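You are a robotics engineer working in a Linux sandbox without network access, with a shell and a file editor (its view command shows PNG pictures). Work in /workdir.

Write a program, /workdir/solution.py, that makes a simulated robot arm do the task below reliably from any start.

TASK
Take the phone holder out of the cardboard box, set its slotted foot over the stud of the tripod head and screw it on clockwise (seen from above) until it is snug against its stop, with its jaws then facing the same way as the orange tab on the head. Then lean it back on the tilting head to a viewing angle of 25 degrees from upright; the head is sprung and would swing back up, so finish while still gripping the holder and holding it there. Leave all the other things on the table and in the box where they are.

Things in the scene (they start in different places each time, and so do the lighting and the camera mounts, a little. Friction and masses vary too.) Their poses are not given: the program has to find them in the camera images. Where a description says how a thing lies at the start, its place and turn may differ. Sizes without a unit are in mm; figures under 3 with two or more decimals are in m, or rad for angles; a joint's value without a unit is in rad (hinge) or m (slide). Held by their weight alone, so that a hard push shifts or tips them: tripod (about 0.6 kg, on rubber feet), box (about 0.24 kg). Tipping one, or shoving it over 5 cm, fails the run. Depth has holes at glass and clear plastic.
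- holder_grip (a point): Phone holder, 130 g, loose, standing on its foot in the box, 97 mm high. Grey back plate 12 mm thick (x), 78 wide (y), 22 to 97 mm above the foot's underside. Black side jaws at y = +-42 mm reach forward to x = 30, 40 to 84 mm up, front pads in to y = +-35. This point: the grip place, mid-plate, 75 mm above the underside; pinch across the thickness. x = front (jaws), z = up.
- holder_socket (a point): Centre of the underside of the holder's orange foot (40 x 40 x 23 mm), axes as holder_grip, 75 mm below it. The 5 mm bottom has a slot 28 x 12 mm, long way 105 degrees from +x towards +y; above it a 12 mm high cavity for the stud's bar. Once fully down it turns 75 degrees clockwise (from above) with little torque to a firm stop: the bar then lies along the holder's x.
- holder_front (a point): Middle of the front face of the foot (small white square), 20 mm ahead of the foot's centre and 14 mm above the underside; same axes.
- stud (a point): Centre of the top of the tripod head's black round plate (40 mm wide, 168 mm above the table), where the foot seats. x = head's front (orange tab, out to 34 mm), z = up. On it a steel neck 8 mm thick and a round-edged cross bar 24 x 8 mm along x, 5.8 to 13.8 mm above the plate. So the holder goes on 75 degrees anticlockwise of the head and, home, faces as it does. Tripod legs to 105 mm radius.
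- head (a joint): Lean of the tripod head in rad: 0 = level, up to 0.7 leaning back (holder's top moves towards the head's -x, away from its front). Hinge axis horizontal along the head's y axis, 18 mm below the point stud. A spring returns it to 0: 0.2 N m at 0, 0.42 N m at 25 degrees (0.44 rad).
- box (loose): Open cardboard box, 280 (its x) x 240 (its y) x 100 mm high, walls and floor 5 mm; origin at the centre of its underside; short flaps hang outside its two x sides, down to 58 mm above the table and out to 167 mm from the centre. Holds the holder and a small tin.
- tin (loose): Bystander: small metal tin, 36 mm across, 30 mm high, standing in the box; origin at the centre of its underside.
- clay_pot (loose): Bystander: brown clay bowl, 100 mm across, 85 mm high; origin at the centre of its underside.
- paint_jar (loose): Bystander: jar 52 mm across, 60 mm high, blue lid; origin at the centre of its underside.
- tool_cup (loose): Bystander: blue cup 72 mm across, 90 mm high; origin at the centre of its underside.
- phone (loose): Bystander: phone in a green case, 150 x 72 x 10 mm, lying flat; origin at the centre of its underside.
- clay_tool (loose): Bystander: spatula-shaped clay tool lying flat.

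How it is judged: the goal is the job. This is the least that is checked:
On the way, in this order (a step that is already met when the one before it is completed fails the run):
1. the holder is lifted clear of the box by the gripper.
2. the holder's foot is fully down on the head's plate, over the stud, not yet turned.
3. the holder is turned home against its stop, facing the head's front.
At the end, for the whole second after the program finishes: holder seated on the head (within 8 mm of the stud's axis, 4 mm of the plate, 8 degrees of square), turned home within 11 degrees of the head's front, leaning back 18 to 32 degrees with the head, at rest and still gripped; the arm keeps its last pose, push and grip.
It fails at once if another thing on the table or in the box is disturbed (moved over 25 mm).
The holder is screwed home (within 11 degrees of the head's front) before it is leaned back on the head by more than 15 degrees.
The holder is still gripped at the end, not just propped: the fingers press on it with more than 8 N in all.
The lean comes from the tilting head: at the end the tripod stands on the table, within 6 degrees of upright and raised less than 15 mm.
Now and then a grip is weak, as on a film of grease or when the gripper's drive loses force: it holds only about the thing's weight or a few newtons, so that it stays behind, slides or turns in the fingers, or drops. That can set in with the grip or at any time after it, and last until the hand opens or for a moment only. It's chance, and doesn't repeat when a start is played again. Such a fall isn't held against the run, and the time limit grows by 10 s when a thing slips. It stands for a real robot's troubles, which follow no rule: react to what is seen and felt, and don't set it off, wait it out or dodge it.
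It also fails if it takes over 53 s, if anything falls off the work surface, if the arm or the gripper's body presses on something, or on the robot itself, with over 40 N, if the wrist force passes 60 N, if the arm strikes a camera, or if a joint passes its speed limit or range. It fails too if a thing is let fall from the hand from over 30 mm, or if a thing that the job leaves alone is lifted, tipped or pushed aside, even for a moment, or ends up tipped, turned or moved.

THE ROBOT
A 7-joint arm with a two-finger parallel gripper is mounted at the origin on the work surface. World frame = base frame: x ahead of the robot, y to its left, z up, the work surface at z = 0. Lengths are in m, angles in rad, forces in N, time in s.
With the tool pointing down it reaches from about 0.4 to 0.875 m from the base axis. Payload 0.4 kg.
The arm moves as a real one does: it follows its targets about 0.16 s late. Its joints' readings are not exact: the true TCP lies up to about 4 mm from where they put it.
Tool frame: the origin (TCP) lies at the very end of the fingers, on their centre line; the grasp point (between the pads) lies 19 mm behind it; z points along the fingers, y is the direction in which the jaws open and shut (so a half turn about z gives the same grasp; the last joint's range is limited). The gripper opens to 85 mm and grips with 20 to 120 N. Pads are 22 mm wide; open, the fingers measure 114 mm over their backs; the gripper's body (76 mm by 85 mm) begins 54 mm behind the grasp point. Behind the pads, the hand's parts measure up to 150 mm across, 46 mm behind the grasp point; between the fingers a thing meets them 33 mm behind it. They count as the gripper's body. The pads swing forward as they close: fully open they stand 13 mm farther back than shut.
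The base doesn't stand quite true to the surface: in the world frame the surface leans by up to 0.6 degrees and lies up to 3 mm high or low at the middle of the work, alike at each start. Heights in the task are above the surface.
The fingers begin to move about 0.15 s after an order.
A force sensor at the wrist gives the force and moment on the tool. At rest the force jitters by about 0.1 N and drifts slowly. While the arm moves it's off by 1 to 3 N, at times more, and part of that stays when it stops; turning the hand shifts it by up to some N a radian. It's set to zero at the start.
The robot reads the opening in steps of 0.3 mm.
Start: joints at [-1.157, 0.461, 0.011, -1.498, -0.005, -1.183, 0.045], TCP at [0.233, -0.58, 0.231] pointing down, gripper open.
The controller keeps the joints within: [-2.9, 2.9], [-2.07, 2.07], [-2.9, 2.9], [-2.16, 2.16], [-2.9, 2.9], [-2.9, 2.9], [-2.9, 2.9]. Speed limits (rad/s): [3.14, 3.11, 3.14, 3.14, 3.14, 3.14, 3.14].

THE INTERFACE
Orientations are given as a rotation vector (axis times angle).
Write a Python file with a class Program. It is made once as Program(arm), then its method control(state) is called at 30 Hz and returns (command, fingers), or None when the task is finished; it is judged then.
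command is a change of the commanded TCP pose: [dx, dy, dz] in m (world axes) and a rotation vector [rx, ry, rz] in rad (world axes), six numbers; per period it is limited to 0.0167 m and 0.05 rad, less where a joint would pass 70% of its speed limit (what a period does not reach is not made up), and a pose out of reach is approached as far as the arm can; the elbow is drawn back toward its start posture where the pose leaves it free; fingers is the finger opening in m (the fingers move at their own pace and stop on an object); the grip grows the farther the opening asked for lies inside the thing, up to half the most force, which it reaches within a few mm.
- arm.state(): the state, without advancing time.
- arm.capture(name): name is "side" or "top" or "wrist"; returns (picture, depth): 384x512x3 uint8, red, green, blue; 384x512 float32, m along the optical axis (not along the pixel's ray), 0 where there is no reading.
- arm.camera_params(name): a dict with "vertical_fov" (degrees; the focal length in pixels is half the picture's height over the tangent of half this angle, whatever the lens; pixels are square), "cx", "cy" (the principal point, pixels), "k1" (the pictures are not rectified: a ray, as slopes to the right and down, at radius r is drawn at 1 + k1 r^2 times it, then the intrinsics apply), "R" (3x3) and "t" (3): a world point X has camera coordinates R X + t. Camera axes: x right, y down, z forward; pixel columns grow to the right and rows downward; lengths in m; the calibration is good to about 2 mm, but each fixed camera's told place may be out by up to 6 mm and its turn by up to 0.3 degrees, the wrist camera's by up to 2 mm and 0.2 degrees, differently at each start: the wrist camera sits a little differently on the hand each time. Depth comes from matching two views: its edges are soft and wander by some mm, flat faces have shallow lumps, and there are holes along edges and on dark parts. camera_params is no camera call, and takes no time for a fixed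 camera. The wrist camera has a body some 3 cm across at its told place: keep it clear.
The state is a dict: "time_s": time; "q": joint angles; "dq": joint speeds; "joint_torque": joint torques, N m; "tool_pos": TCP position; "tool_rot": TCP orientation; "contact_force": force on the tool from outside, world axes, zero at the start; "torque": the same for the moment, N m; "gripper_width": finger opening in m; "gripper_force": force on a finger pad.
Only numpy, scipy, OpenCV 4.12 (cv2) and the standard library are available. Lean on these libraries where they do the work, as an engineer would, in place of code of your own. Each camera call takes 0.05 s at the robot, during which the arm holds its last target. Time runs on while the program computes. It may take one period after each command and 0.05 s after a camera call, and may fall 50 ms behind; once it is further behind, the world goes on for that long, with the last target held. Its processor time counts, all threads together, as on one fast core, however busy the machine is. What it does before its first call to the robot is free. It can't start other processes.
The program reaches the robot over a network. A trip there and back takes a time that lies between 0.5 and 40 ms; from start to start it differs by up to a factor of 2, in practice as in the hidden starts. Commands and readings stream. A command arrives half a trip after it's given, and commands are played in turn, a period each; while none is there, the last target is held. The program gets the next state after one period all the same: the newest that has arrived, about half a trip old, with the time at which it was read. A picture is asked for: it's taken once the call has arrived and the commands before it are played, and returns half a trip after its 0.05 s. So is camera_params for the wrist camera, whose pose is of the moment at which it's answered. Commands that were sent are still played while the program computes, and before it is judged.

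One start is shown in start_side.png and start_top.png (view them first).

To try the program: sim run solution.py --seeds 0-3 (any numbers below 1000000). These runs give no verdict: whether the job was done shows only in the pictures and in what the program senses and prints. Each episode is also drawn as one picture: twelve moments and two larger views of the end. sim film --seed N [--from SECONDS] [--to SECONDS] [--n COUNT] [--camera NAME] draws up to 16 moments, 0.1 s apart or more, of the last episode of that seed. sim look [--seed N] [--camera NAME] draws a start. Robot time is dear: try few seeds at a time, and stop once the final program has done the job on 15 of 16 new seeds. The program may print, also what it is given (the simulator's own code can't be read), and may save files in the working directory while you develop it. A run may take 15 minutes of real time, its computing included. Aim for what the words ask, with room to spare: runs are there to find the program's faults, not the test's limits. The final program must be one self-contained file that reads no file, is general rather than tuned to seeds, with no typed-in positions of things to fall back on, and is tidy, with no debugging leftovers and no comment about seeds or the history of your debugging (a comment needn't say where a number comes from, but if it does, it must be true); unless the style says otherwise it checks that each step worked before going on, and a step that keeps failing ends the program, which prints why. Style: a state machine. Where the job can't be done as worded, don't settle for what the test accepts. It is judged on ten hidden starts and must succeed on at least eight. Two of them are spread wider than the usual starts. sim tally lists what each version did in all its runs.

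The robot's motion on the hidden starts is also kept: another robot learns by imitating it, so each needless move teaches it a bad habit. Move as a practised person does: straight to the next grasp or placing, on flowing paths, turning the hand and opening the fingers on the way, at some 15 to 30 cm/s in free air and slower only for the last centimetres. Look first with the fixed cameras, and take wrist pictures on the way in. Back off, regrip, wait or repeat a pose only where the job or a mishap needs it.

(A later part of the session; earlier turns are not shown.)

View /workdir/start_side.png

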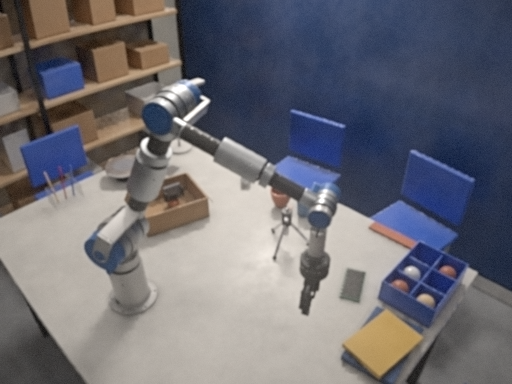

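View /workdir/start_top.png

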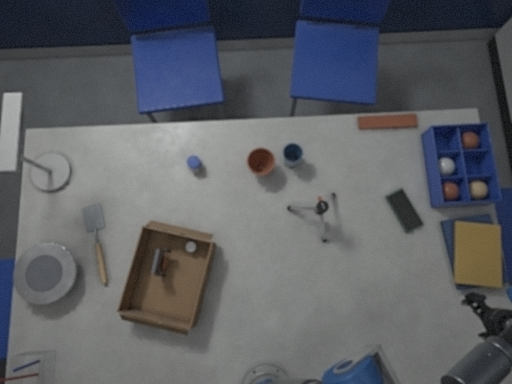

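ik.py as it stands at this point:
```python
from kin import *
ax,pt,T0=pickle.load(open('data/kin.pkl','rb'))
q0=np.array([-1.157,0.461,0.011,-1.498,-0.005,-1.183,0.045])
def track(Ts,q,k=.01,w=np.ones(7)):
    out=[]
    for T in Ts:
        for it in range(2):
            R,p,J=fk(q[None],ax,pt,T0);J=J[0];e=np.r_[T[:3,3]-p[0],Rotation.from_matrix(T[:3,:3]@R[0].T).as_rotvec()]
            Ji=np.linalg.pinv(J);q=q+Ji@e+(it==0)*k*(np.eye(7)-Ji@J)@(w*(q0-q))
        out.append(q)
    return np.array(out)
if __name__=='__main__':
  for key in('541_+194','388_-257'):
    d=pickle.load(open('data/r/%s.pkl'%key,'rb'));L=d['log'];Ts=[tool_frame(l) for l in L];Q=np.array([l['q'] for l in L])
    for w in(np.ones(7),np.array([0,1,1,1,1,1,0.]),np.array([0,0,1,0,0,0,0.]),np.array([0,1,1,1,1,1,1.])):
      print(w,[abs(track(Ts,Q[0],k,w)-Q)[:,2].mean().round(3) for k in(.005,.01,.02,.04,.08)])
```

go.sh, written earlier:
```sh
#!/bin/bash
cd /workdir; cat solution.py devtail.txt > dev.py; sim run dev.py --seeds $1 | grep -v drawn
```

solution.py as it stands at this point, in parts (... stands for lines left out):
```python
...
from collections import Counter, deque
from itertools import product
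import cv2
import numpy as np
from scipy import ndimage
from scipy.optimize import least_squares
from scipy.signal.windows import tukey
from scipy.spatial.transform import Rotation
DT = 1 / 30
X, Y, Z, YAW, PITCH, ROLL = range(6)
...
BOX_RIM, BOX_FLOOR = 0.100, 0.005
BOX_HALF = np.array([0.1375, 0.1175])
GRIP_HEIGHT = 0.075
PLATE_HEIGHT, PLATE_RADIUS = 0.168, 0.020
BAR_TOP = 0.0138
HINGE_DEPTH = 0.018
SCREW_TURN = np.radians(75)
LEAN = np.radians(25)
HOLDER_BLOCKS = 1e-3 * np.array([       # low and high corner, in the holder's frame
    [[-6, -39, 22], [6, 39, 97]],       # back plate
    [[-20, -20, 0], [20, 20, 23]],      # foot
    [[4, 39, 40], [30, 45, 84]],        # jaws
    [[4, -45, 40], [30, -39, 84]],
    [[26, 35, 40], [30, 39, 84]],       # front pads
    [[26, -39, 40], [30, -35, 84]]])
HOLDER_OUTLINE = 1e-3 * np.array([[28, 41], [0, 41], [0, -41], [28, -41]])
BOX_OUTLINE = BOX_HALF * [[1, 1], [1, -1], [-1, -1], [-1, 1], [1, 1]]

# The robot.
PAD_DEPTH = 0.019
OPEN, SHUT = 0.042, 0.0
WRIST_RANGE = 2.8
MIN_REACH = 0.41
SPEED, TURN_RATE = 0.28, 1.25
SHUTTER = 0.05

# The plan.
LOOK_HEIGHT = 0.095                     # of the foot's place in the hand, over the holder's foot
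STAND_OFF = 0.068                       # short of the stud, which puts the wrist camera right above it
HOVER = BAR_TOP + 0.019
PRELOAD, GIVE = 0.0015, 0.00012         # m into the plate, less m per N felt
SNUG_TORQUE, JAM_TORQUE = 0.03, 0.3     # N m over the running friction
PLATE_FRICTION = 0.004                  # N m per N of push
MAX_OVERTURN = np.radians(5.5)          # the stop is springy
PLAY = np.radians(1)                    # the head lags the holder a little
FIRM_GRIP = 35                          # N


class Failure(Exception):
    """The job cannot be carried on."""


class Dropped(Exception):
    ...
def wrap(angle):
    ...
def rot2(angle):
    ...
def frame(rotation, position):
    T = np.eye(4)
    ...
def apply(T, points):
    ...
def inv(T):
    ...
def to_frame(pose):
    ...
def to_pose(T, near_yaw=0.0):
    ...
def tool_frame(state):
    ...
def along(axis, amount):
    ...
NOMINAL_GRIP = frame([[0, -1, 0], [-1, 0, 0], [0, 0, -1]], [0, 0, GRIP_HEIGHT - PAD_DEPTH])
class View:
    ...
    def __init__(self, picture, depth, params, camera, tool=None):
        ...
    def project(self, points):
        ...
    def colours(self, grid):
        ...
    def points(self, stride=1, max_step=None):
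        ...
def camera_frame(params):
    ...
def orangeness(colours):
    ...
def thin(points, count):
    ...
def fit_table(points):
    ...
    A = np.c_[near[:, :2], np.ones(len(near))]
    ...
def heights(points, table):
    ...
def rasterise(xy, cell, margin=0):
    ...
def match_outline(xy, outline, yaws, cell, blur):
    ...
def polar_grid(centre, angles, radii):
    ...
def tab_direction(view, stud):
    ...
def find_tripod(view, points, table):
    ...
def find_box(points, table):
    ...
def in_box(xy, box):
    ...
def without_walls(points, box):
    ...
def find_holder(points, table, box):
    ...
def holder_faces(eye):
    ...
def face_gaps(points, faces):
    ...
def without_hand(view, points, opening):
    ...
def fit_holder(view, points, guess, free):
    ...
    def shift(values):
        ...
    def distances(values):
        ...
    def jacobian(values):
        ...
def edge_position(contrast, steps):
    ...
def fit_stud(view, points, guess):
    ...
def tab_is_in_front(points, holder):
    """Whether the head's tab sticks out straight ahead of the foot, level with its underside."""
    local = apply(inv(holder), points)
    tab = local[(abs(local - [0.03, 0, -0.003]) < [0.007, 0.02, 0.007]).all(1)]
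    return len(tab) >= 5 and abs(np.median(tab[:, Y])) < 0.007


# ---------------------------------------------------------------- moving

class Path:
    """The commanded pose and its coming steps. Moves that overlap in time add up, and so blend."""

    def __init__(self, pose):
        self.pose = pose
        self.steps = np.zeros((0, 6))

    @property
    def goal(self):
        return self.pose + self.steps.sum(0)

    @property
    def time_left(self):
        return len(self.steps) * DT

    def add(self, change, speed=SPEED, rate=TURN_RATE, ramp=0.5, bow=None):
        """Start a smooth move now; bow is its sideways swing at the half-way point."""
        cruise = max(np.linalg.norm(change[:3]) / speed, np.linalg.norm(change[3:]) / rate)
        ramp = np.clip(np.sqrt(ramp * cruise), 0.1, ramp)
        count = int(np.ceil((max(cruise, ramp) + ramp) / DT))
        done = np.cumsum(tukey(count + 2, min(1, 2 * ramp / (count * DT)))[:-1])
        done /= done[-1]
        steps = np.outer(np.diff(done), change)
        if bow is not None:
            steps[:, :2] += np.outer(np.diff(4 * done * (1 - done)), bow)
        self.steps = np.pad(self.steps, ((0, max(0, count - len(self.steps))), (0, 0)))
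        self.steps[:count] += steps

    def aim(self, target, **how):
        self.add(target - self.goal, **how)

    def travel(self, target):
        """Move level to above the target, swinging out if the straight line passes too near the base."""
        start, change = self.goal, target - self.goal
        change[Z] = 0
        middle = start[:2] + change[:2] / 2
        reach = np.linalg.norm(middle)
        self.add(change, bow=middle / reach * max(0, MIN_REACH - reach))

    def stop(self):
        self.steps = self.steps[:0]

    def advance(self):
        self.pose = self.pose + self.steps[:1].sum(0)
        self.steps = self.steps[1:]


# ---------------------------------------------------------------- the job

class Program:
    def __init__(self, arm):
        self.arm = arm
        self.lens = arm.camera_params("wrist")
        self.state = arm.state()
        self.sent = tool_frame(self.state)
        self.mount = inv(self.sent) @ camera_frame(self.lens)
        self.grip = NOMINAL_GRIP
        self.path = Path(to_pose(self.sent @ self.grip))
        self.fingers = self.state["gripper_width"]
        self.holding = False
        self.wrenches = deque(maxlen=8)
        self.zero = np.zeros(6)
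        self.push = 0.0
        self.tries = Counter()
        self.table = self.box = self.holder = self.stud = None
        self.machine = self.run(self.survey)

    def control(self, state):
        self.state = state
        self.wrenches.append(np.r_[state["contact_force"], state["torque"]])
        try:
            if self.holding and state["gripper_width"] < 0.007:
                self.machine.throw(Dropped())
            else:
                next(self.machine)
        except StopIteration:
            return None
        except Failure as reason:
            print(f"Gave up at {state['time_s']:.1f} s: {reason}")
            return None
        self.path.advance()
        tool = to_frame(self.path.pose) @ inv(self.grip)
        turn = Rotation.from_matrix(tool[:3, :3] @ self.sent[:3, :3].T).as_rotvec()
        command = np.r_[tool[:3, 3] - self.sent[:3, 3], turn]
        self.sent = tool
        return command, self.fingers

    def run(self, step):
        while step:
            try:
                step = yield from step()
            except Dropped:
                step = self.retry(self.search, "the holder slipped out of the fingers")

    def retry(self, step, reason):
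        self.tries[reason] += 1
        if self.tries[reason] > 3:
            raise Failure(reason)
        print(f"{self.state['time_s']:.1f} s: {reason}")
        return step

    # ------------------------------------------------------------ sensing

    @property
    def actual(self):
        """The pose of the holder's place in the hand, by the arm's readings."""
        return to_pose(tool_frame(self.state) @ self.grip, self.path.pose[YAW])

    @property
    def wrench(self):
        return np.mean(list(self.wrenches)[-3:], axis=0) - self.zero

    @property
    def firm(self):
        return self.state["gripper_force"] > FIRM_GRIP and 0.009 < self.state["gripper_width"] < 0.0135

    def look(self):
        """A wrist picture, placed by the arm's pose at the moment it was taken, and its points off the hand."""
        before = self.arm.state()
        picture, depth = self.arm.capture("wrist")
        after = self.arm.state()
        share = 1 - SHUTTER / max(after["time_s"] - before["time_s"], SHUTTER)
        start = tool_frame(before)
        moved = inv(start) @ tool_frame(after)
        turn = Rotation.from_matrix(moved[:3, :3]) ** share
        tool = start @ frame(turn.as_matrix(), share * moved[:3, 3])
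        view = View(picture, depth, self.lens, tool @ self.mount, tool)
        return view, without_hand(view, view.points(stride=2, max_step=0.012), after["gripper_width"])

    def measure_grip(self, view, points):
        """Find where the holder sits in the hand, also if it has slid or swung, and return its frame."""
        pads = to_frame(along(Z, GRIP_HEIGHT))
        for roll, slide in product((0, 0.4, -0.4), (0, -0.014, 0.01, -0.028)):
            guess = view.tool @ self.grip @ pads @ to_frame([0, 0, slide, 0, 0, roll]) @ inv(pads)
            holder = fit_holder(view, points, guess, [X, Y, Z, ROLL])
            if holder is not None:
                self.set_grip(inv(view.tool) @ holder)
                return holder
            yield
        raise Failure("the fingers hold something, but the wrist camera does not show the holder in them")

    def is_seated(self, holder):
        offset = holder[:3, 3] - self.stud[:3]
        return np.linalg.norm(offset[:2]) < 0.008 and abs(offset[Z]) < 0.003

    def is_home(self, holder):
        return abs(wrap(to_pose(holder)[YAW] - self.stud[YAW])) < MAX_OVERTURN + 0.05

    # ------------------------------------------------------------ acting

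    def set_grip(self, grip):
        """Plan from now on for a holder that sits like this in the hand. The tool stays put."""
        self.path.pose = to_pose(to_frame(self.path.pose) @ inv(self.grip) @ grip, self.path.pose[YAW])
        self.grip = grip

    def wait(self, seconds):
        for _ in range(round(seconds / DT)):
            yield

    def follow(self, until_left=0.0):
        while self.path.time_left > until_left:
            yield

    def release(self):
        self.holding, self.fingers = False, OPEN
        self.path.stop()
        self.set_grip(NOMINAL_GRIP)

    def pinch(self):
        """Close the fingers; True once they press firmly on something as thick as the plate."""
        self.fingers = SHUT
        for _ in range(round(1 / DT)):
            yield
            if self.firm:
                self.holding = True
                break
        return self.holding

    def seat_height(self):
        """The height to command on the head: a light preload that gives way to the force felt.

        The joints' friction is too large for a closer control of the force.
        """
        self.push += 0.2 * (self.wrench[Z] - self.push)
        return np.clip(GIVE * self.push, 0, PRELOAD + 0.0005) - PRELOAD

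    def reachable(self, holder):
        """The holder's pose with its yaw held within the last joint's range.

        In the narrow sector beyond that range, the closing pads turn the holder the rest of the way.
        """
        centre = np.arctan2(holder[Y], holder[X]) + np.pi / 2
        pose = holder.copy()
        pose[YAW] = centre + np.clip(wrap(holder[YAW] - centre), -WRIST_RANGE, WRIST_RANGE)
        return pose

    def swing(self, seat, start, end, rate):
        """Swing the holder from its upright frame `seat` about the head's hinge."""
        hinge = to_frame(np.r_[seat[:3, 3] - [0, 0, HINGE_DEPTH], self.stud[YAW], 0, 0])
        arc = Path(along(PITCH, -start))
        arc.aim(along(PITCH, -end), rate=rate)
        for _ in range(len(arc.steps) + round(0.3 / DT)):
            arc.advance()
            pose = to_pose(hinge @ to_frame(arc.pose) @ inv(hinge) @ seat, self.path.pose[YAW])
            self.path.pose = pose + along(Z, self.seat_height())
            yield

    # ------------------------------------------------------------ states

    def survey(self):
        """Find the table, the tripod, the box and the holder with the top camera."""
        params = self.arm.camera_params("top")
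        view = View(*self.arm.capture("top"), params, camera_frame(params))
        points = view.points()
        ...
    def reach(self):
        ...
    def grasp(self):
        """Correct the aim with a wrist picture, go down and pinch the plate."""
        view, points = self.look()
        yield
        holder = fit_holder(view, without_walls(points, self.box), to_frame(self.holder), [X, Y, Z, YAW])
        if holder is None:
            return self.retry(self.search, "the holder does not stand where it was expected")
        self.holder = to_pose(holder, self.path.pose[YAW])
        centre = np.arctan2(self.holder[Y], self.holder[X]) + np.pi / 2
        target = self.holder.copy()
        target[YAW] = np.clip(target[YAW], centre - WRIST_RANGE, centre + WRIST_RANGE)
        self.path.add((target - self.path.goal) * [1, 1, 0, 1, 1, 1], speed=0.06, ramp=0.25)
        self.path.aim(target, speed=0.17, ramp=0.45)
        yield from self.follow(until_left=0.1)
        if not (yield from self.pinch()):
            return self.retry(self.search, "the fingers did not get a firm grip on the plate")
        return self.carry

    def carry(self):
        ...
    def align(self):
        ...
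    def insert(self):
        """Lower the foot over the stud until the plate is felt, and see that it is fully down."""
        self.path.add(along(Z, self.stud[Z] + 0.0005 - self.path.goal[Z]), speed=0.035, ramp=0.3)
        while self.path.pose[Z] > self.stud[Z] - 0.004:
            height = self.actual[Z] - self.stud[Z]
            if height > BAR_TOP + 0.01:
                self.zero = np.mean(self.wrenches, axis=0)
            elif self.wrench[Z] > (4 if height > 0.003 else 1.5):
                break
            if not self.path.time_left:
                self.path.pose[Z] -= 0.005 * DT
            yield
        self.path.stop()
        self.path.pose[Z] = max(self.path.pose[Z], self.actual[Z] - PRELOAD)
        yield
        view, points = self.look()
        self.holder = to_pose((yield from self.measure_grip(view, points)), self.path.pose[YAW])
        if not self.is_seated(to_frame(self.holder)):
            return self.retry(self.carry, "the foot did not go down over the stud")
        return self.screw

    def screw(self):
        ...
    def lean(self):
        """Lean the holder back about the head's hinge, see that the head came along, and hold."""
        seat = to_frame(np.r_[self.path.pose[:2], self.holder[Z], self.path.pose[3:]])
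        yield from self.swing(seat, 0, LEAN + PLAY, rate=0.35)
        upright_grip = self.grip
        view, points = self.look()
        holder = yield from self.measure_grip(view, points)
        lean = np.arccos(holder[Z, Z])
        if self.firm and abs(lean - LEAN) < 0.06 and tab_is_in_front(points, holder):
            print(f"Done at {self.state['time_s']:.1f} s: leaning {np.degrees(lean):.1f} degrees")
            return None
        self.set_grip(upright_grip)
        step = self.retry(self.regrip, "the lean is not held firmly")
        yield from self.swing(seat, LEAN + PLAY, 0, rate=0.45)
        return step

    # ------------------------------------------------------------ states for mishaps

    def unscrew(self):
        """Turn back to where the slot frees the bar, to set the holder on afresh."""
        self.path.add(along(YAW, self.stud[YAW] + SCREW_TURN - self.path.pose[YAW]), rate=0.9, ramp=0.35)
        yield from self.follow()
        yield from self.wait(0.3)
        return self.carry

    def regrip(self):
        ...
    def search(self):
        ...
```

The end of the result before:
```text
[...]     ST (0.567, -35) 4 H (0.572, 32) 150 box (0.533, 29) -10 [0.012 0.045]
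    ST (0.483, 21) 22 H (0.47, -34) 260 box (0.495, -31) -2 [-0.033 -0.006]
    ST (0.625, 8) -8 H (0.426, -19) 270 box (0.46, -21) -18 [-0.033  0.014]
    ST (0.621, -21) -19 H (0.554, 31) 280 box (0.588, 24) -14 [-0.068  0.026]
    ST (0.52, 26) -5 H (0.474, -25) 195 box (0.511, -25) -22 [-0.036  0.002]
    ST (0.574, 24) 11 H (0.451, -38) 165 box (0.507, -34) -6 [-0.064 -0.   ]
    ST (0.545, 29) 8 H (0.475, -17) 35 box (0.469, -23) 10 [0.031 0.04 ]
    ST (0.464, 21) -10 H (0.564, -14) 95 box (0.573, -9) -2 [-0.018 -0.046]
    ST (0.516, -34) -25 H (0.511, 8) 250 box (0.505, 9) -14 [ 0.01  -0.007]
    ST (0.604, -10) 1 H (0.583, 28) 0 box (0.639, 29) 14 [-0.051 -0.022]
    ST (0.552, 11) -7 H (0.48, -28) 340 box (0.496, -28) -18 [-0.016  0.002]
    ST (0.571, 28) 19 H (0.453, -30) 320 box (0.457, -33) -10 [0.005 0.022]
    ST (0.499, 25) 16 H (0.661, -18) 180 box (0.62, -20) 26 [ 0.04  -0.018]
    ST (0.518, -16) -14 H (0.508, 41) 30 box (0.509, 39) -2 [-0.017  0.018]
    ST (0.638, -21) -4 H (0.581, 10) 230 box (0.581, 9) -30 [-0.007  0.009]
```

```bash
cd /workdir; sed -i 's/MAX_OVERTURN = np.radians(5.5) /MAX_OVERTURN = np.radians(4.5) /' solution.py; ./go.sh 106; ./go.sh 122; ./go.sh 104; cat > ql.py <<'E'
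import pickle,numpy as np,sys
np.set_printoptions(precision=2,suppress=True,linewidth=220,floatmode='fixed',sign=' ')
for k in sys.argv[1:]:
  d=pickle.load(open('/workdir/data/r/%s.pkl'%k,'rb'));print(k)
  for l in [l for l in d['log'] if l['name'] in('lean',)][::4]: print('%.2f'%l['time_s'],l['q'],'%.1f'%(l['pose'][4]*57.3),(l['actual']-d['stud'])*[1e3,1e3,1e3,57.3,57.3,57.3],l['wrench'][:3])
E
python3 ql.py $(ls -t data/r | head -3 | sed 's/.pkl//')
```

```text
seed 106: ran (16.25 s, 0.1 s of it while the program computed)
  peaks (forces smoothed over 0.04 s; joint_speed as a share of its limit): {'wrist_N': 27.13, 'joint_speed': 0.42}
  printed:
    Done at 14.8 s: leaning 26.0 degrees
    430_-151 survey@0.0 reach@0.0 grasp@3.8 carry@5.2 align@7.5 insert@8.2 screw@9.9 lean@12.6
    end yaw -3.5 Fz 4..26 minGF 38 qmax [1.16 0.46 0.8  2.15 0.35 1.18 1.3 ]
    stud [ 0.4382 -0.1524  0.1667 -0.0218  0.      0.    ] grip [-1.7 -3.3  0.7  0.   0.  -1.1]
1 run
seed 122: ran (15.79 s, 0.11 s of it while the program computed)
  peaks (forces smoothed over 0.04 s; joint_speed as a share of its limit): {'wrist_N': 22.55, 'joint_speed': 0.6}
  printed:
    Done at 14.3 s: leaning 26.1 degrees
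    432_+167 survey@0.0 reach@0.0 grasp@2.9 carry@4.3 align@6.9 insert@7.6 screw@9.4 lean@12.2
    end yaw -3.7 Fz 4..23 minGF 38 qmax [1.55 0.55 0.88 2.15 0.4  1.18 2.79]
    stud [ 0.4431  0.1711  0.1662 -0.1909  0.      0.    ] grip [-2.  -1.  -1.   0.   0.  -1.1]
1 run
seed 104: ran (15.75 s, 0.1 s of it while the program computed)
  peaks (forces smoothed over 0.04 s; joint_speed as a share of its limit): {'wrist_N': 21.48, 'joint_speed': 0.39}
  printed:
    Done at 14.3 s: leaning 26.0 degrees
    449_+317 survey@0.0 reach@0.0 grasp@2.3 carry@3.6 align@7.0 insert@7.7 screw@9.5 lean@12.1
    end yaw -2.7 Fz 2..21 minGF 36 qmax [1.49 0.46 0.68 2.03 0.28 1.19 2.89]
    stud [ 0.4597  0.3227  0.1693 -0.2509  0.      0.    ] grip [-0.6  0.5 -2.1  0.   0.  -0.7]
1 run
449_+317
12.14 [ 0.75  0.36 -0.12 -1.66  0.05 -1.11  2.47] -0.0 [-0.19 -0.91 -0.87 -2.13  0.02 -0.10] [-1.15 -1.49  5.28]
12.32 [ 0.74  0.36 -0.12 -1.66  0.05 -1.11  2.48] -0.4 [-0.06 -0.82 -0.91 -2.53 -0.02 -0.15] [-1.77 -2.26  6.68]
12.46 [ 0.74  0.36 -0.12 -1.66  0.05 -1.11  2.48] -1.6 [ 0.38 -0.83 -1.03 -2.66 -0.17 -0.23] [-4.23 -2.64 11.88]
12.59 [ 0.75  0.36 -0.12 -1.67  0.04 -1.10  2.50] -3.8 [ 1.17 -1.02 -1.03 -2.92 -0.98 -0.18] [-7.78 -1.66 20.97]
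12.72 [ 0.77  0.34 -0.12 -1.70  0.00 -1.07  2.53] -6.4 [ 0.75 -0.59 -0.86 -2.75 -2.94 -0.20] [-5.64 -4.15 19.33]
12.86 [ 0.80  0.33 -0.13 -1.73 -0.04 -1.03  2.57] -9.1 [-0.01 -0.31 -0.69 -2.77 -5.38 -0.08] [-5.37 -3.68 18.19]
12.99 [ 0.84  0.31 -0.14 -1.76 -0.08 -0.99  2.62] -11.7 [-0.84  0.06 -0.60 -2.76 -7.99  0.03] [-5.30 -3.91 18.19]
13.12 [ 0.88  0.30 -0.15 -1.79 -0.13 -0.96  2.68] -14.3 [ -1.67   0.44  -0.56  -2.77 -10.62   0.15] [-6.00 -4.09 18.86]
13.26 [ 0.92  0.29 -0.16 -1.82 -0.19 -0.92  2.74] -16.9 [ -2.51   0.84  -0.58  -2.78 -13.26   0.28] [-7.11 -3.60 19.51]
13.39 [ 0.97  0.28 -0.18 -1.85 -0.24 -0.89  2.80] -19.5 [ -3.38   1.25  -0.62  -2.79 -15.88   0.41] [-7.95 -4.26 19.95]
13.53 [ 1.05  0.28 -0.24 -1.87 -0.28 -0.86  2.85] -22.1 [ -4.44   1.78  -0.10  -2.88 -18.45   0.81] [-4.85 -3.93 11.60]
13.66 [ 1.19  0.30 -0.39 -1.88 -0.28 -0.82  2.88] -24.3 [ -5.32   1.76  -0.26  -2.95 -21.00   1.13] [-0.52 -1.53  1.87]
13.79 [ 1.35  0.35 -0.54 -1.88 -0.26 -0.78  2.89] -25.6 [ -6.12   2.01  -0.98  -2.88 -23.39   1.11] [-4.24 -2.13  9.28]
13.93 [ 1.44  0.38 -0.64 -1.88 -0.24 -0.76  2.89] -26.0 [ -6.75   2.27  -1.33  -2.66 -25.09   1.02] [-4.68 -2.60 10.10]
14.06 [ 1.48  0.40 -0.67 -1.88 -0.23 -0.75  2.89] -26.0 [ -7.03   2.32  -1.42  -2.60 -25.84   1.00] [-3.95 -2.57  8.43]
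14.19 [ 1.49  0.40 -0.68 -1.88 -0.23 -0.74  2.89] -26.0 [ -7.04   2.30  -1.40  -2.65 -25.98   1.07] [-3.83 -2.41  7.54]
432_+167
12.18 [ 0.55  0.21 -0.16 -1.87  0.05 -1.05  2.18] -0.0 [-0.34 -0.52 -0.57 -2.82  0.06 -0.17] [ 0.03 -0.95  7.12]
12.38 [ 0.55  0.21 -0.16 -1.87  0.05 -1.05  2.19] -0.4 [-0.30 -0.51 -0.57 -3.32  0.06 -0.16] [-0.15 -1.24  7.24]
12.51 [ 0.55  0.21 -0.16 -1.88  0.05 -1.05  2.19] -1.6 [ 0.25 -0.79 -0.76 -3.55 -0.07 -0.19] [-3.26 -0.33 13.24]
12.64 [ 0.56  0.20 -0.16 -1.89  0.04 -1.03  2.21] -3.8 [ 0.96 -0.92 -0.84 -3.67 -0.97 -0.21] [-5.59  0.20 23.10]
12.78 [ 0.58  0.18 -0.16 -1.91  0.01 -1.00  2.24] -6.4 [ 0.53 -0.57 -0.59 -3.58 -2.88 -0.17] [-4.16 -1.13 20.85]
12.91 [ 0.60  0.16 -0.16 -1.95 -0.03 -0.96  2.28] -9.1 [-0.19 -0.28 -0.45 -3.54 -5.35 -0.05] [-3.58 -1.85 19.22]
13.04 [ 0.63  0.13 -0.16 -1.98 -0.07 -0.91  2.33] -11.7 [-0.88  0.02 -0.32 -3.54 -7.96  0.11] [-3.60 -1.76 19.00]
13.18 [ 0.66  0.11 -0.17 -2.02 -0.12 -0.86  2.39] -14.3 [ -1.58   0.33  -0.26  -3.56 -10.59   0.28] [-4.39 -1.27 19.42]
13.31 [ 0.69  0.09 -0.17 -2.06 -0.18 -0.82  2.46] -16.9 [ -2.29   0.66  -0.22  -3.58 -13.23   0.44] [-5.04 -1.39 20.39]
13.44 [ 0.73  0.07 -0.18 -2.10 -0.24 -0.78  2.53] -19.5 [ -3.00   0.98  -0.20  -3.62 -15.87   0.62] [-6.03 -1.26 20.98]
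13.57 [ 0.81  0.05 -0.23 -2.13 -0.31 -0.74  2.61] -22.1 [ -3.68   1.34  -0.10  -3.68 -18.52   0.82] [-6.67 -1.53 20.67]
13.71 [ 0.99  0.06 -0.38 -2.15 -0.36 -0.70  2.69] -24.3 [ -4.96   1.43   0.32  -3.94 -21.14   1.39] [ 0.69 -1.06  4.74]
13.84 [ 1.24  0.09 -0.60 -2.15 -0.39 -0.66  2.75] -25.6 [ -5.92   1.95  -0.24  -3.97 -23.38   1.69] [ 2.84 -0.25  5.33]
13.97 [ 1.44  0.13 -0.78 -2.15 -0.39 -0.63  2.79] -25.9 [ -6.26   2.26  -0.72  -3.68 -25.06   1.56] [-0.93 -0.60 10.17]
14.11 [ 1.53  0.16 -0.86 -2.15 -0.38 -0.61  2.79] -26.0 [ -6.60   2.36  -0.87  -3.52 -25.86   1.43] [-0.95 -0.58  8.58]
14.24 [ 1.55  0.16 -0.87 -2.15 -0.38 -0.61  2.79] -26.0 [ -6.63   2.34  -0.84  -3.58 -26.04   1.48] [-0.33 -0.40  6.84]
430_-151
12.64 [-0.07  0.22 -0.25 -1.87  0.08 -1.06  1.29] -0.0 [ 0.07 -1.08 -0.31 -2.59  0.25 -0.37] [-2.86  2.20 21.68]
12.82 [-0.07  0.22 -0.24 -1.87  0.07 -1.06  1.30] -0.4 [ 0.40 -1.16 -0.22 -3.05  0.25 -0.37] [-3.08  2.27 18.52]
12.96 [-0.07  0.22 -0.24 -1.88  0.07 -1.06  1.30] -1.6 [ 0.35 -1.17 -0.25 -3.10  0.08 -0.35] [-2.97  2.09 17.43]
13.09 [-0.08  0.20 -0.24 -1.89  0.07 -1.04  1.30] -3.8 [ 0.18 -1.39 -0.40 -3.11 -0.85 -0.38] [-2.31  3.34 18.50]
13.22 [-0.08  0.18 -0.24 -1.92  0.08 -1.01  1.29] -6.4 [ 0.03 -1.31 -0.19 -3.04 -2.72 -0.32] [-2.28  2.66 20.34]
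13.36 [-0.08  0.15 -0.24 -1.95  0.09 -0.96  1.28] -9.1 [-0.44 -0.97  0.01 -2.84 -5.13 -0.27] [-4.45  0.21 21.16]
13.49 [-0.09  0.12 -0.24 -1.99  0.10 -0.91  1.26] -11.7 [-1.18 -0.99  0.15 -2.86 -7.74 -0.12] [-5.48 -0.19 21.79]
13.62 [-0.09  0.09 -0.25 -2.02  0.12 -0.86  1.24] -14.3 [ -1.96  -0.98   0.19  -2.87 -10.37   0.03] [-6.52 -0.12 22.57]
13.76 [-0.09  0.07 -0.26 -2.06  0.14 -0.81  1.21] -16.9 [ -2.77  -1.05   0.18  -2.92 -13.00   0.20] [-7.85  0.27 24.22]
13.89 [-0.09  0.04 -0.27 -2.09  0.16 -0.77  1.18] -19.5 [ -3.72  -1.43   0.06  -3.18 -15.64   0.48] [-7.87  3.01 24.94]
14.03 [-0.07  0.02 -0.30 -2.12  0.19 -0.72  1.15] -22.1 [ -4.54  -1.50  -0.05  -3.28 -18.27   0.67] [-9.28  4.62 26.12]
14.16 [ 0.02  0.01 -0.39 -2.14  0.23 -0.67  1.11] -24.3 [ -5.30  -1.50  -0.13  -3.39 -20.91   0.84] [-9.80  4.52 25.80]
14.29 [ 0.18  0.01 -0.56 -2.15  0.28 -0.62  1.07] -25.6 [ -6.05  -1.20   0.67  -3.53 -23.52   1.06] [-5.06  2.68 14.19]
14.43 [ 0.33  0.02 -0.70 -2.15  0.32 -0.58  1.04] -26.0 [ -6.66  -0.96   0.51  -3.51 -25.17   1.13] [-0.90  1.12  8.12]
14.56 [ 0.41  0.03 -0.78 -2.15  0.34 -0.57  1.03] -26.0 [ -6.80  -0.90   0.28  -3.42 -25.82   1.12] [-3.27  0.97 11.25]
14.69 [ 0.43  0.03 -0.80 -2.15  0.35 -0.57  1.02] -26.0 [ -6.84  -0.97   0.10  -3.44 -25.98   1.15] [-5.77  1.72 16.05]
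```

```bash
cd /workdir; cat > ik3.py <<'E'
from ik import *
w=np.array([0,1,1,1,1,1,0.]);lim=np.array([2.89,2.06,2.89,2.15,2.89,2.89,2.89])
def trackl(Ts,q):
    worst=0
    for T in Ts:
        for it in range(4):
            R,p,J=fk(q[None],ax,pt,T0);J=J[0].copy();e=np.r_[T[:3,3]-p[0],Rotation.from_matrix(T[:3,:3]@R[0].T).as_rotvec()]
            Ji=np.linalg.pinv(J);dq=Ji@e+(it==0)*.02*(np.eye(7)-Ji@J)@(w*(q0-q))
            for rep in range(2):
                b=abs(q+dq)>lim+1e-9
                if b.any():
                    if rep==0: B=b
                    else: B=B|b
                    fix=np.where(B,np.clip(q+dq,-lim,lim)-q,0);Jf=J*~B;dq=fix+Jf.T@np.linalg.solve(Jf@Jf.T+1e-5*np.eye(6),e-J@fix)
            q=q+dq*min(1,.05/abs(dq).max())
        worst=max(worst,np.linalg.norm(e[:3])+.3*np.linalg.norm(e[3:]))
    return q,worst
def seq(r,az,head,lean=.45):
    stud=np.array([r*np.cos(az),r*np.sin(az),.168,head,0,0]);G=NOMINAL_GRIP;ty=head+SCREW_TURN-np.pi/2
    q=np.array([az-.05,.25,0,-1.8,0,-1.1,az-ty]);q=track([to_frame(stud+along(YAW,SCREW_TURN))@inv(G)]*40,q,.02,w)[-1]
    P=[stud+along(YAW,y) for y in np.linspace(SCREW_TURN,-.06,70)]
    Ts=[to_frame(p)@inv(G) for p in P];h=to_frame(stud-along(Z,.018));s=to_frame(P[-1])
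    Ts+=[h@to_frame(along(PITCH,-a))@inv(h)@s@inv(G) for a in np.linspace(0,lean,80)]
    q,e=trackl(Ts,q);return 'q1 %5.2f q3 %5.2f e%5.1f'%(q[0],q[2],e*1e3)
for r in(.41,.44,.47,.58):
  for az in(-40,-25,-12,15,30,42):
    print(r,'%3d'%az,' | '.join('%d: '%h+seq(r,np.radians(az),np.radians(h)) for h in(-30,-15,0,15,30)))
E
python3 ik3.py
```

```text
0.41 -40 -30: q1  0.46 q3 -1.75 e 20.0 | -15: q1  0.33 q3 -1.70 e 10.8 | 0: q1  0.09 q3 -0.97 e  0.0 | 15: q1 -0.76 q3 -0.27 e  0.0 | 30: q1 -0.83 q3 -0.23 e  0.0
0.41 -25 -30: q1  0.81 q3 -1.80 e 24.1 | -15: q1  0.72 q3 -1.75 e 20.0 | 0: q1  0.59 q3 -1.70 e 10.8 | 15: q1  0.35 q3 -0.97 e  0.0 | 30: q1 -0.50 q3 -0.27 e  0.0
0.41 -12 -30: q1  1.13 q3 -1.80 e 15.2 | -15: q1  1.04 q3 -1.78 e 23.6 | 0: q1  0.91 q3 -1.76 e 18.3 | 15: q1  0.90 q3 -1.63 e  9.9 | 30: q1  0.40 q3 -0.83 e  0.0
0.41  15 -30: q1  1.93 q3 -1.30 e 16.5 | -15: q1  1.72 q3 -1.73 e  0.2 | 0: q1  1.60 q3 -1.79 e 20.3 | 15: q1  1.48 q3 -1.79 e 23.9 | 30: q1  1.37 q3 -1.74 e 21.6
0.41  30 -30: q1  2.07 q3 -1.30 e  0.1 | -15: q1  2.19 q3 -1.30 e 16.5 | 0: q1  1.98 q3 -1.73 e  0.2 | 15: q1  1.86 q3 -1.79 e 20.3 | 30: q1  1.74 q3 -1.79 e 23.9
0.41  42 -30: q1  2.19 q3 -1.34 e  0.3 | -15: q1  2.31 q3 -1.30 e  0.3 | 0: q1  2.42 q3 -1.30 e 17.2 | 15: q1  2.12 q3 -1.79 e  5.4 | 30: q1  2.04 q3 -1.80 e 21.2
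0.44 -40 -30: q1  0.66 q3 -1.54 e  0.0 | -15: q1  0.49 q3 -1.23 e  0.0 | 0: q1 -0.52 q3 -0.42 e  0.0 | 15: q1 -0.79 q3 -0.22 e  0.0 | 30: q1 -0.86 q3 -0.18 e  0.0
0.44 -25 -30: q1  0.95 q3 -1.63 e  0.0 | -15: q1  0.92 q3 -1.54 e  0.0 | 0: q1  0.75 q3 -1.23 e  0.0 | 15: q1 -0.26 q3 -0.42 e  0.0 | 30: q1 -0.53 q3 -0.22 e  0.0
0.44 -12 -30: q1  1.33 q3 -1.53 e  0.0 | -15: q1  1.16 q3 -1.63 e  0.1 | 0: q1  1.15 q3 -1.52 e  0.0 | 15: q1  0.80 q3 -1.08 e  0.0 | 30: q1 -0.13 q3 -0.34 e  0.0
0.44  15 -30: q1  1.76 q3 -1.17 e 34.2 | -15: q1  1.86 q3 -1.40 e  0.0 | 0: q1  1.77 q3 -1.56 e  0.0 | 15: q1  1.61 q3 -1.62 e  0.1 | 30: q1  1.62 q3 -1.48 e  0.0
0.44  30 -30: q1  1.95 q3 -1.22 e  0.0 | -15: q1  2.02 q3 -1.17 e 34.2 | 0: q1  2.12 q3 -1.40 e  0.0 | 15: q1  2.03 q3 -1.56 e  0.0 | 30: q1  1.87 q3 -1.62 e  0.1
0.44  42 -30: q1  2.10 q3 -1.28 e  0.0 | -15: q1  2.17 q3 -1.21 e  0.0 | 0: q1  2.24 q3 -1.16 e 13.4 | 15: q1  2.32 q3 -1.44 e  0.0 | 30: q1  2.20 q3 -1.58 e  0.0
0.47 -40 -30: q1  0.47 q3 -1.11 e  0.0 | -15: q1 -0.29 q3 -0.52 e  0.0 | 0: q1 -0.73 q3 -0.21 e  0.0 | 15: q1 -0.82 q3 -0.18 e  0.0 | 30: q1 -0.88 q3 -0.14 e  0.0
0.47 -25 -30: q1  0.98 q3 -1.30 e  0.0 | -15: q1  0.73 q3 -1.11 e  0.0 | 0: q1 -0.03 q3 -0.52 e  0.0 | 15: q1 -0.47 q3 -0.21 e  0.0 | 30: q1 -0.56 q3 -0.18 e  0.0
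0.47 -12 -30: q1  1.24 q3 -1.25 e  0.0 | -15: q1  1.20 q3 -1.30 e  0.0 | 0: q1  0.87 q3 -1.04 e  0.0 | 15: q1  0.10 q3 -0.45 e  0.0 | 30: q1 -0.25 q3 -0.21 e  0.0
0.47  15 -30: q1  1.56 q3 -1.01 e  0.0 | -15: q1  1.58 q3 -1.02 e  0.0 | 0: q1  1.72 q3 -1.28 e  0.0 | 15: q1  1.64 q3 -1.28 e  0.0 | 30: q1  1.18 q3 -0.91 e  0.0
0.47  30 -30: q1  1.83 q3 -1.13 e  0.0 | -15: q1  1.82 q3 -1.01 e  0.0 | 0: q1  1.84 q3 -1.02 e  0.0 | 15: q1  1.98 q3 -1.28 e  0.0 | 30: q1  1.90 q3 -1.28 e  0.0
0.47  42 -30: q1  2.01 q3 -1.23 e  0.0 | -15: q1  2.05 q3 -1.11 e  0.0 | 0: q1  2.02 q3 -0.98 e  0.0 | 15: q1  2.11 q3 -1.11 e  0.0 | 30: q1  2.18 q3 -1.29 e  0.0
0.58 -40 -30: q1 -0.58 q3 -0.13 e  0.0 | -15: q1 -0.73 q3 -0.08 e  0.0 | 0: q1 -0.84 q3 -0.05 e  0.0 | 15: q1 -0.91 q3 -0.02 e  0.0 | 30: q1 -0.96 q3  0.01 e  0.0
0.58 -25 -30: q1 -0.15 q3 -0.21 e  0.0 | -15: q1 -0.32 q3 -0.13 e  0.0 | 0: q1 -0.47 q3 -0.08 e  0.0 | 15: q1 -0.58 q3 -0.05 e  0.0 | 30: q1 -0.65 q3 -0.02 e  0.0
0.58 -12 -30: q1  0.21 q3 -0.27 e  0.0 | -15: q1  0.06 q3 -0.20 e  0.0 | 0: q1 -0.12 q3 -0.13 e  0.0 | 15: q1 -0.26 q3 -0.08 e  0.0 | 30: q1 -0.36 q3 -0.04 e  0.0
0.58  15 -30: q1  0.98 q3 -0.51 e  0.0 | -15: q1  0.76 q3 -0.30 e  0.0 | 0: q1  0.66 q3 -0.26 e  0.0 | 15: q1  0.49 q3 -0.18 e  0.0 | 30: q1  0.32 q3 -0.11 e  0.0
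0.58  30 -30: q1  1.47 q3 -0.85 e  0.0 | -15: q1  1.24 q3 -0.51 e  0.0 | 0: q1  1.02 q3 -0.30 e  0.0 | 15: q1  0.92 q3 -0.26 e  0.0 | 30: q1  0.76 q3 -0.18 e  0.0
0.58  42 -30: q1  1.72 q3 -1.04 e  0.0 | -15: q1  1.65 q3 -0.80 e  0.0 | 0: q1  1.35 q3 -0.40 e  0.0 | 15: q1  1.21 q3 -0.29 e  0.0 | 30: q1  1.10 q3 -0.25 e  0.0
```

```bash
cd /workdir; python3 - <<'E'
s=open('solution.py').read()
def rep(a,b):
    global s
    assert s.count(a)==1,(s.count(a),a); s=s.replace(a,b)
rep('''        middle = start[:2] + change[:2] / 2
        reach = np.linalg.norm(middle)
        self.add(change, bow=middle / reach * max(0, MIN_REACH - reach))
''','''        share = np.linspace(0.2, 0.8, 7)
        line = start[:2] + np.outer(share, change[:2])
        reach = np.linalg.norm(line, axis=1)
        least = min(MIN_REACH, np.linalg.norm(start[:2]), np.linalg.norm(target[:2]))
        swing = max(0, np.max((least - reach) / (4 * share * (1 - share))))
        self.add(change, bow=swing * line[reach.argmin()] / reach.min())
''')
rep("MIN_REACH = 0.41","MIN_REACH = 0.42\nJOINT_LIMITS = np.array([2.9, 2.07, 2.9, 2.16, 2.9, 2.9, 2.9])\nNEAR_LIMIT = np.array([0.2, 0.1, 0.2, 0.12, 0.2, 0.2, 0.25])")
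rep("STAND_OFF = 0.068 ","STAND_OFF = 0.064 ")
rep('''    def is_home(self, holder):
        return abs(wrap(to_pose(holder)[YAW] - self.stud[YAW])) < MAX_OVERTURN + 0.05

''','')
i=s.index("    def swing(");j=s.index("    # ------------------------------------------------------------ states\n")
s=s[:i]+'''    def swing(self, seat, start, end):
        """Swing the holder from its upright frame `seat` about the head's hinge.

        Near a joint's limit the arm has to swing its elbow, so the lean slows down there.
        """
        hinge = to_frame(np.r_[seat[:3, 3] - [0, 0, HINGE_DEPTH], self.stud[YAW], 0, 0])
        angle, rate, settled = start, 0.0, 0.0
        while settled < 0.25:
            room = np.min((JOINT_LIMITS - abs(self.state["q"])) / NEAR_LIMIT)
            rate = min(rate + LEAN_ACCEL * DT, np.interp(room, [0.4, 1], LEAN_RATES),
                       np.sqrt(2 * LEAN_ACCEL * abs(end - angle)))
            angle += np.clip(end - angle, -rate * DT, rate * DT)
            settled += DT * np.isclose(angle, end)
            pose = to_pose(hinge @ to_frame(along(PITCH, -angle)) @ inv(hinge) @ seat, self.path.pose[YAW])
            self.path.pose = pose + along(Z, self.seat_height())
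            yield

'''+s[j:]
rep("FIRM_GRIP = 35 ","LEAN_RATES, LEAN_ACCEL = (0.12, 0.35), 0.7\nFIRM_GRIP = 35 ")
rep("LEAN + PLAY, rate=0.35)","LEAN + PLAY)")
rep("LEAN + PLAY, 0, rate=0.45)","LEAN + PLAY, 0)")
rep('''    def wait(self, seconds):''','''    def resync(self):
        """With the arm at rest and free: take up what the controller could not follow on the way."""
        error = self.actual - self.path.pose
        if np.linalg.norm(error[:3]) > 0.004 or np.linalg.norm(error[3:]) > 0.02:
            self.path.pose = self.actual
            self.sent = tool_frame(self.state)

    def wait(self, seconds):''')
rep('''            return self.retry(self.search, "the fingers did not get a firm grip on the plate")
        return self.carry
''','''            return self.retry(self.search, "the fingers did not get a firm grip on the plate")
        self.resync()
        return self.carry
''')
rep('''            if not self.path.time_left:
                self.path.pose[Z] -= 0.005 * DT
''','''            if BAR_TOP + 0.004 < height < BAR_TOP + 0.007 and np.linalg.norm((self.actual - self.stud)[:2]) > 0.005:
                return self.retry(self.recentre, "the arm did not arrive over the stud")
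            if not self.path.time_left:
                self.path.pose[Z] -= 0.005 * DT
''')
rep('''    def unscrew(self):''','''    def recentre(self):
        """Halt above the stud, and line up again from where the arm really is."""
        self.path.stop()
        self.path.pose[Z] = self.stud[Z] + HOVER
        yield from self.wait(0.5)
        self.resync()
        self.path.aim(self.stud + along(Z, HOVER) + along(YAW, SCREW_TURN), speed=0.05, ramp=0.3)
        yield from self.follow()
        return self.insert

    def unscrew(self):''')
rep('''        self.set_grip(upright_grip)
''','''        if self.firm and np.allclose(self.grip, upright_grip, atol=0.003) and lean < LEAN - 0.06:
            raise Failure(f"the arm can lean the holder by only {np.degrees(lean):.1f} degrees here")
        self.set_grip(upright_grip)
''')
rep("np.allclose(self.grip, upright_grip, atol=0.003)","np.allclose(self.grip[:3, 3], upright_grip[:3, 3], atol=0.003)")
open('solution.py','w').write(s)
t=open('devtail.txt').read()
t=t.replace("unscrew regrip","recentre unscrew regrip").replace("min(l['gripper_force'] for l in s.log if l['name'] in('carry','align','insert','screw','lean'))","min([l['gripper_force'] for l in s.log if l['name'] in('carry','align','insert','screw','lean')][3:])")
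open('devtail.txt','w').write(t)
E
rm data/r/*; ./go.sh 106-117 | grep -v printed
```

```text
seed 106: ran (16.82 s, 0.11 s of it while the program computed)
  peaks (forces smoothed over 0.04 s; joint_speed as a share of its limit): {'wrist_N': 26.37, 'joint_speed': 0.29}
    Done at 15.4 s: leaning 26.0 degrees
    430_-151 survey@0.0 reach@0.0 grasp@3.8 carry@5.2 align@7.5 insert@8.2 screw@9.9 lean@12.8
    end yaw -5.0 Fz 4..25 minGF 58 qmax [1.16 0.46 0.79 2.15 0.36 1.18 1.32]
    stud [ 0.4382 -0.1525  0.1667 -0.0216  0.      0.    ] grip [-1.5 -4.4  0.7  0.   0.  -1.3]
seed 107: ran (19.53 s, 0.11 s of it while the program computed)
  peaks (forces smoothed over 0.04 s; joint_speed as a share of its limit): {'wrist_N': 25.04, 'joint_speed': 0.53}
    2.5 s: the holder does not stand where it was expected
    Done at 18.1 s: leaning 26.0 degrees
    438_+191 survey@0.0 reach@0.0 grasp@2.5 search@2.5 reach@3.1 grasp@6.0 carry@7.4 align@10.2 insert@10.9 screw@12.6 lean@15.5
    end yaw -4.7 Fz 2..24 minGF 62 qmax [1.62 0.46 1.   2.15 0.2  1.18 2.66]
    stud [0.4436 0.2003 0.1664 0.1819 0.     0.    ] grip [-2.  -1.4 -0.9  0.   0.  -1.1]
seed 108: ran (15.88 s, 0.1 s of it while the program computed)
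  peaks (forces smoothed over 0.04 s; joint_speed as a share of its limit): {'wrist_N': 19.62, 'joint_speed': 0.43}
    Done at 14.4 s: leaning 26.1 degrees
    403_+222 survey@0.0 reach@0.0 grasp@1.9 carry@3.2 align@6.4 insert@7.1 screw@8.8 lean@11.7
    end yaw -4.6 Fz 3..20 minGF 59 qmax [1.75 0.46 0.91 2.15 0.42 1.18 2.89]
    stud [ 0.4056  0.232   0.1671 -0.0894  0.      0.    ] grip [-1.3  1.2 -0.9  0.   0.   0.1]
seed 109: ran (16.16 s, 0.11 s of it while the program computed)
  peaks (forces smoothed over 0.04 s; joint_speed as a share of its limit): {'wrist_N': 22.62, 'joint_speed': 0.26}
    Done at 14.7 s: leaning 25.6 degrees
    422_-313 survey@0.0 reach@0.0 grasp@3.5 carry@4.9 align@7.6 insert@8.3 screw@10.0 lean@12.7
    end yaw -3.0 Fz 5..23 minGF 59 qmax [1.16 0.46 0.37 2.11 0.49 1.18 1.08]
    stud [ 0.4284 -0.3101  0.1672 -0.1136  0.      0.    ] grip [-3.1 -2.2 -1.4  0.   0.  -0.9]
seed 110: ran (17.29 s, 0.1 s of it while the program computed)
  peaks (forces smoothed over 0.04 s; joint_speed as a share of its limit): {'wrist_N': 22.86, 'joint_speed': 0.29}
    Done at 15.8 s: leaning 25.8 degrees
    555_-254 survey@0.0 reach@0.0 grasp@4.1 carry@5.4 align@8.4 insert@9.2 screw@10.9 lean@13.8
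    end yaw -5.1 Fz 4..22 minGF 61 qmax [1.16 0.52 0.41 2.06 0.41 1.26 1.19]
    stud [ 0.5721 -0.2569  0.1693  0.0163  0.      0.    ] grip [-1.5 -0.6 -0.9  0.   0.  -0.9]
seed 111: ran (16.34 s, 0.12 s of it while the program computed)
  peaks (forces smoothed over 0.04 s; joint_speed as a share of its limit): {'wrist_N': 24.97, 'joint_speed': 0.29}
    Done at 14.9 s: leaning 26.0 degrees
    418_+258 survey@0.0 reach@0.0 grasp@2.6 carry@4.0 align@7.2 insert@7.9 screw@9.6 lean@12.5
    end yaw -5.2 Fz 2..24 minGF 62 qmax [1.41 0.64 0.61 2.15 0.4  1.19 2.64]
    stud [0.4233 0.2669 0.1679 0.1269 0.     0.    ] grip [-1.6 -2.2 -0.6  0.   0.  -1.1]
seed 112: ran (16.66 s, 0.1 s of it while the program computed)
  peaks (forces smoothed over 0.04 s; joint_speed as a share of its limit): {'wrist_N': 24.08, 'joint_speed': 0.32}
    Done at 15.2 s: leaning 26.0 degrees
    560_+353 survey@0.0 reach@0.0 grasp@2.8 carry@4.1 align@7.6 insert@8.3 screw@10.0 lean@12.7
    end yaw -2.7 Fz 4..22 minGF 62 qmax [1.16 0.68 0.4  1.7  0.29 1.28 2.87]
    stud [ 0.5681  0.3548  0.1697 -0.3146  0.      0.    ] grip [-2.8  0.4 -0.9  0.   0.   0.3]
seed 113: ran (15.39 s, 0.1 s of it while the program computed)
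  peaks (forces smoothed over 0.04 s; joint_speed as a share of its limit): {'wrist_N': 28.23, 'joint_speed': 0.28}
    Done at 13.9 s: leaning 25.9 degrees
    463_+203 survey@0.0 reach@0.0 grasp@2.3 carry@3.7 align@6.6 insert@7.3 screw@9.0 lean@11.6
    end yaw -2.9 Fz 6..27 minGF 62 qmax [1.21 0.47 0.59 2.15 0.34 1.18 2.42]
    stud [0.4639 0.2032 0.1674 0.0919 0.     0.    ] grip [-1.6  0.1 -1.   0.   0.  -0.4]
seed 114: ran (17.17 s, 0.12 s of it while the program computed)
  peaks (forces smoothed over 0.04 s; joint_speed as a share of its limit): {'wrist_N': 22.31, 'joint_speed': 0.57}
    Done at 15.7 s: leaning 25.8 degrees
    451_-249 survey@0.0 reach@0.0 grasp@4.0 carry@5.4 align@8.4 insert@9.1 screw@10.8 lean@13.7
    end yaw -4.9 Fz 3..21 minGF 60 qmax [1.16 0.46 0.33 2.05 0.52 1.18 2.89]
    stud [ 0.4592 -0.2476  0.1659  0.1513  0.      0.    ] grip [-1.8  0.4 -0.4  0.   0.   0.5]
seed 115: ran (17.81 s, 0.09 s of it while the program computed)
  peaks (forces smoothed over 0.04 s; joint_speed as a share of its limit): {'wrist_N': 19.75, 'joint_speed': 0.26}
    Done at 16.4 s: leaning 25.8 degrees
    463_-326 survey@0.0 reach@0.0 grasp@4.2 carry@5.6 align@9.1 insert@9.8 screw@11.4 lean@14.3
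    end yaw -5.1 Fz 3..21 minGF 60 qmax [1.16 0.55 0.46 2.06 0.55 1.21 0.77]
    stud [ 0.471  -0.3322  0.165   0.2293  0.      0.    ] grip [-1.5 -2.1 -0.7  0.   0.  -1.3]
seed 116: ran (17.25 s, 0.1 s of it while the program computed)
  peaks (forces smoothed over 0.04 s; joint_speed as a share of its limit): {'wrist_N': 6.38, 'joint_speed': 0.51}
    Done at 15.8 s: leaning 26.1 degrees
    452_+169 survey@0.0 reach@0.0 grasp@2.6 carry@3.9 align@7.9 insert@8.6 screw@10.4 lean@13.2
    end yaw -5.0 Fz -1..6 minGF 51 qmax [1.35 0.47 0.87 2.16 0.1  1.18 2.75]
    stud [0.4615 0.1702 0.1671 0.3278 0.     0.    ] grip [-0.5 -4.7  2.3  0.   0.  -1.6]
seed 117: ran (16.09 s, 0.11 s of it while the program computed)
  peaks (forces smoothed over 0.04 s; joint_speed as a share of its limit): {'wrist_N': 27.29, 'joint_speed': 0.56}
    Done at 14.6 s: leaning 26.0 degrees
    619_+087 survey@0.0 reach@0.0 grasp@2.6 carry@4.0 align@7.4 insert@8.2 screw@9.9 lean@12.6
    end yaw -3.2 Fz 4..26 minGF 61 qmax [1.16 0.51 0.24 2.13 0.18 1.22 2.85]
    stud [ 0.6284  0.0816  0.1669 -0.0906  0.      0.    ] grip [-1.4 -0.9 -0.6  0.   0.   0.4]
12 run
```

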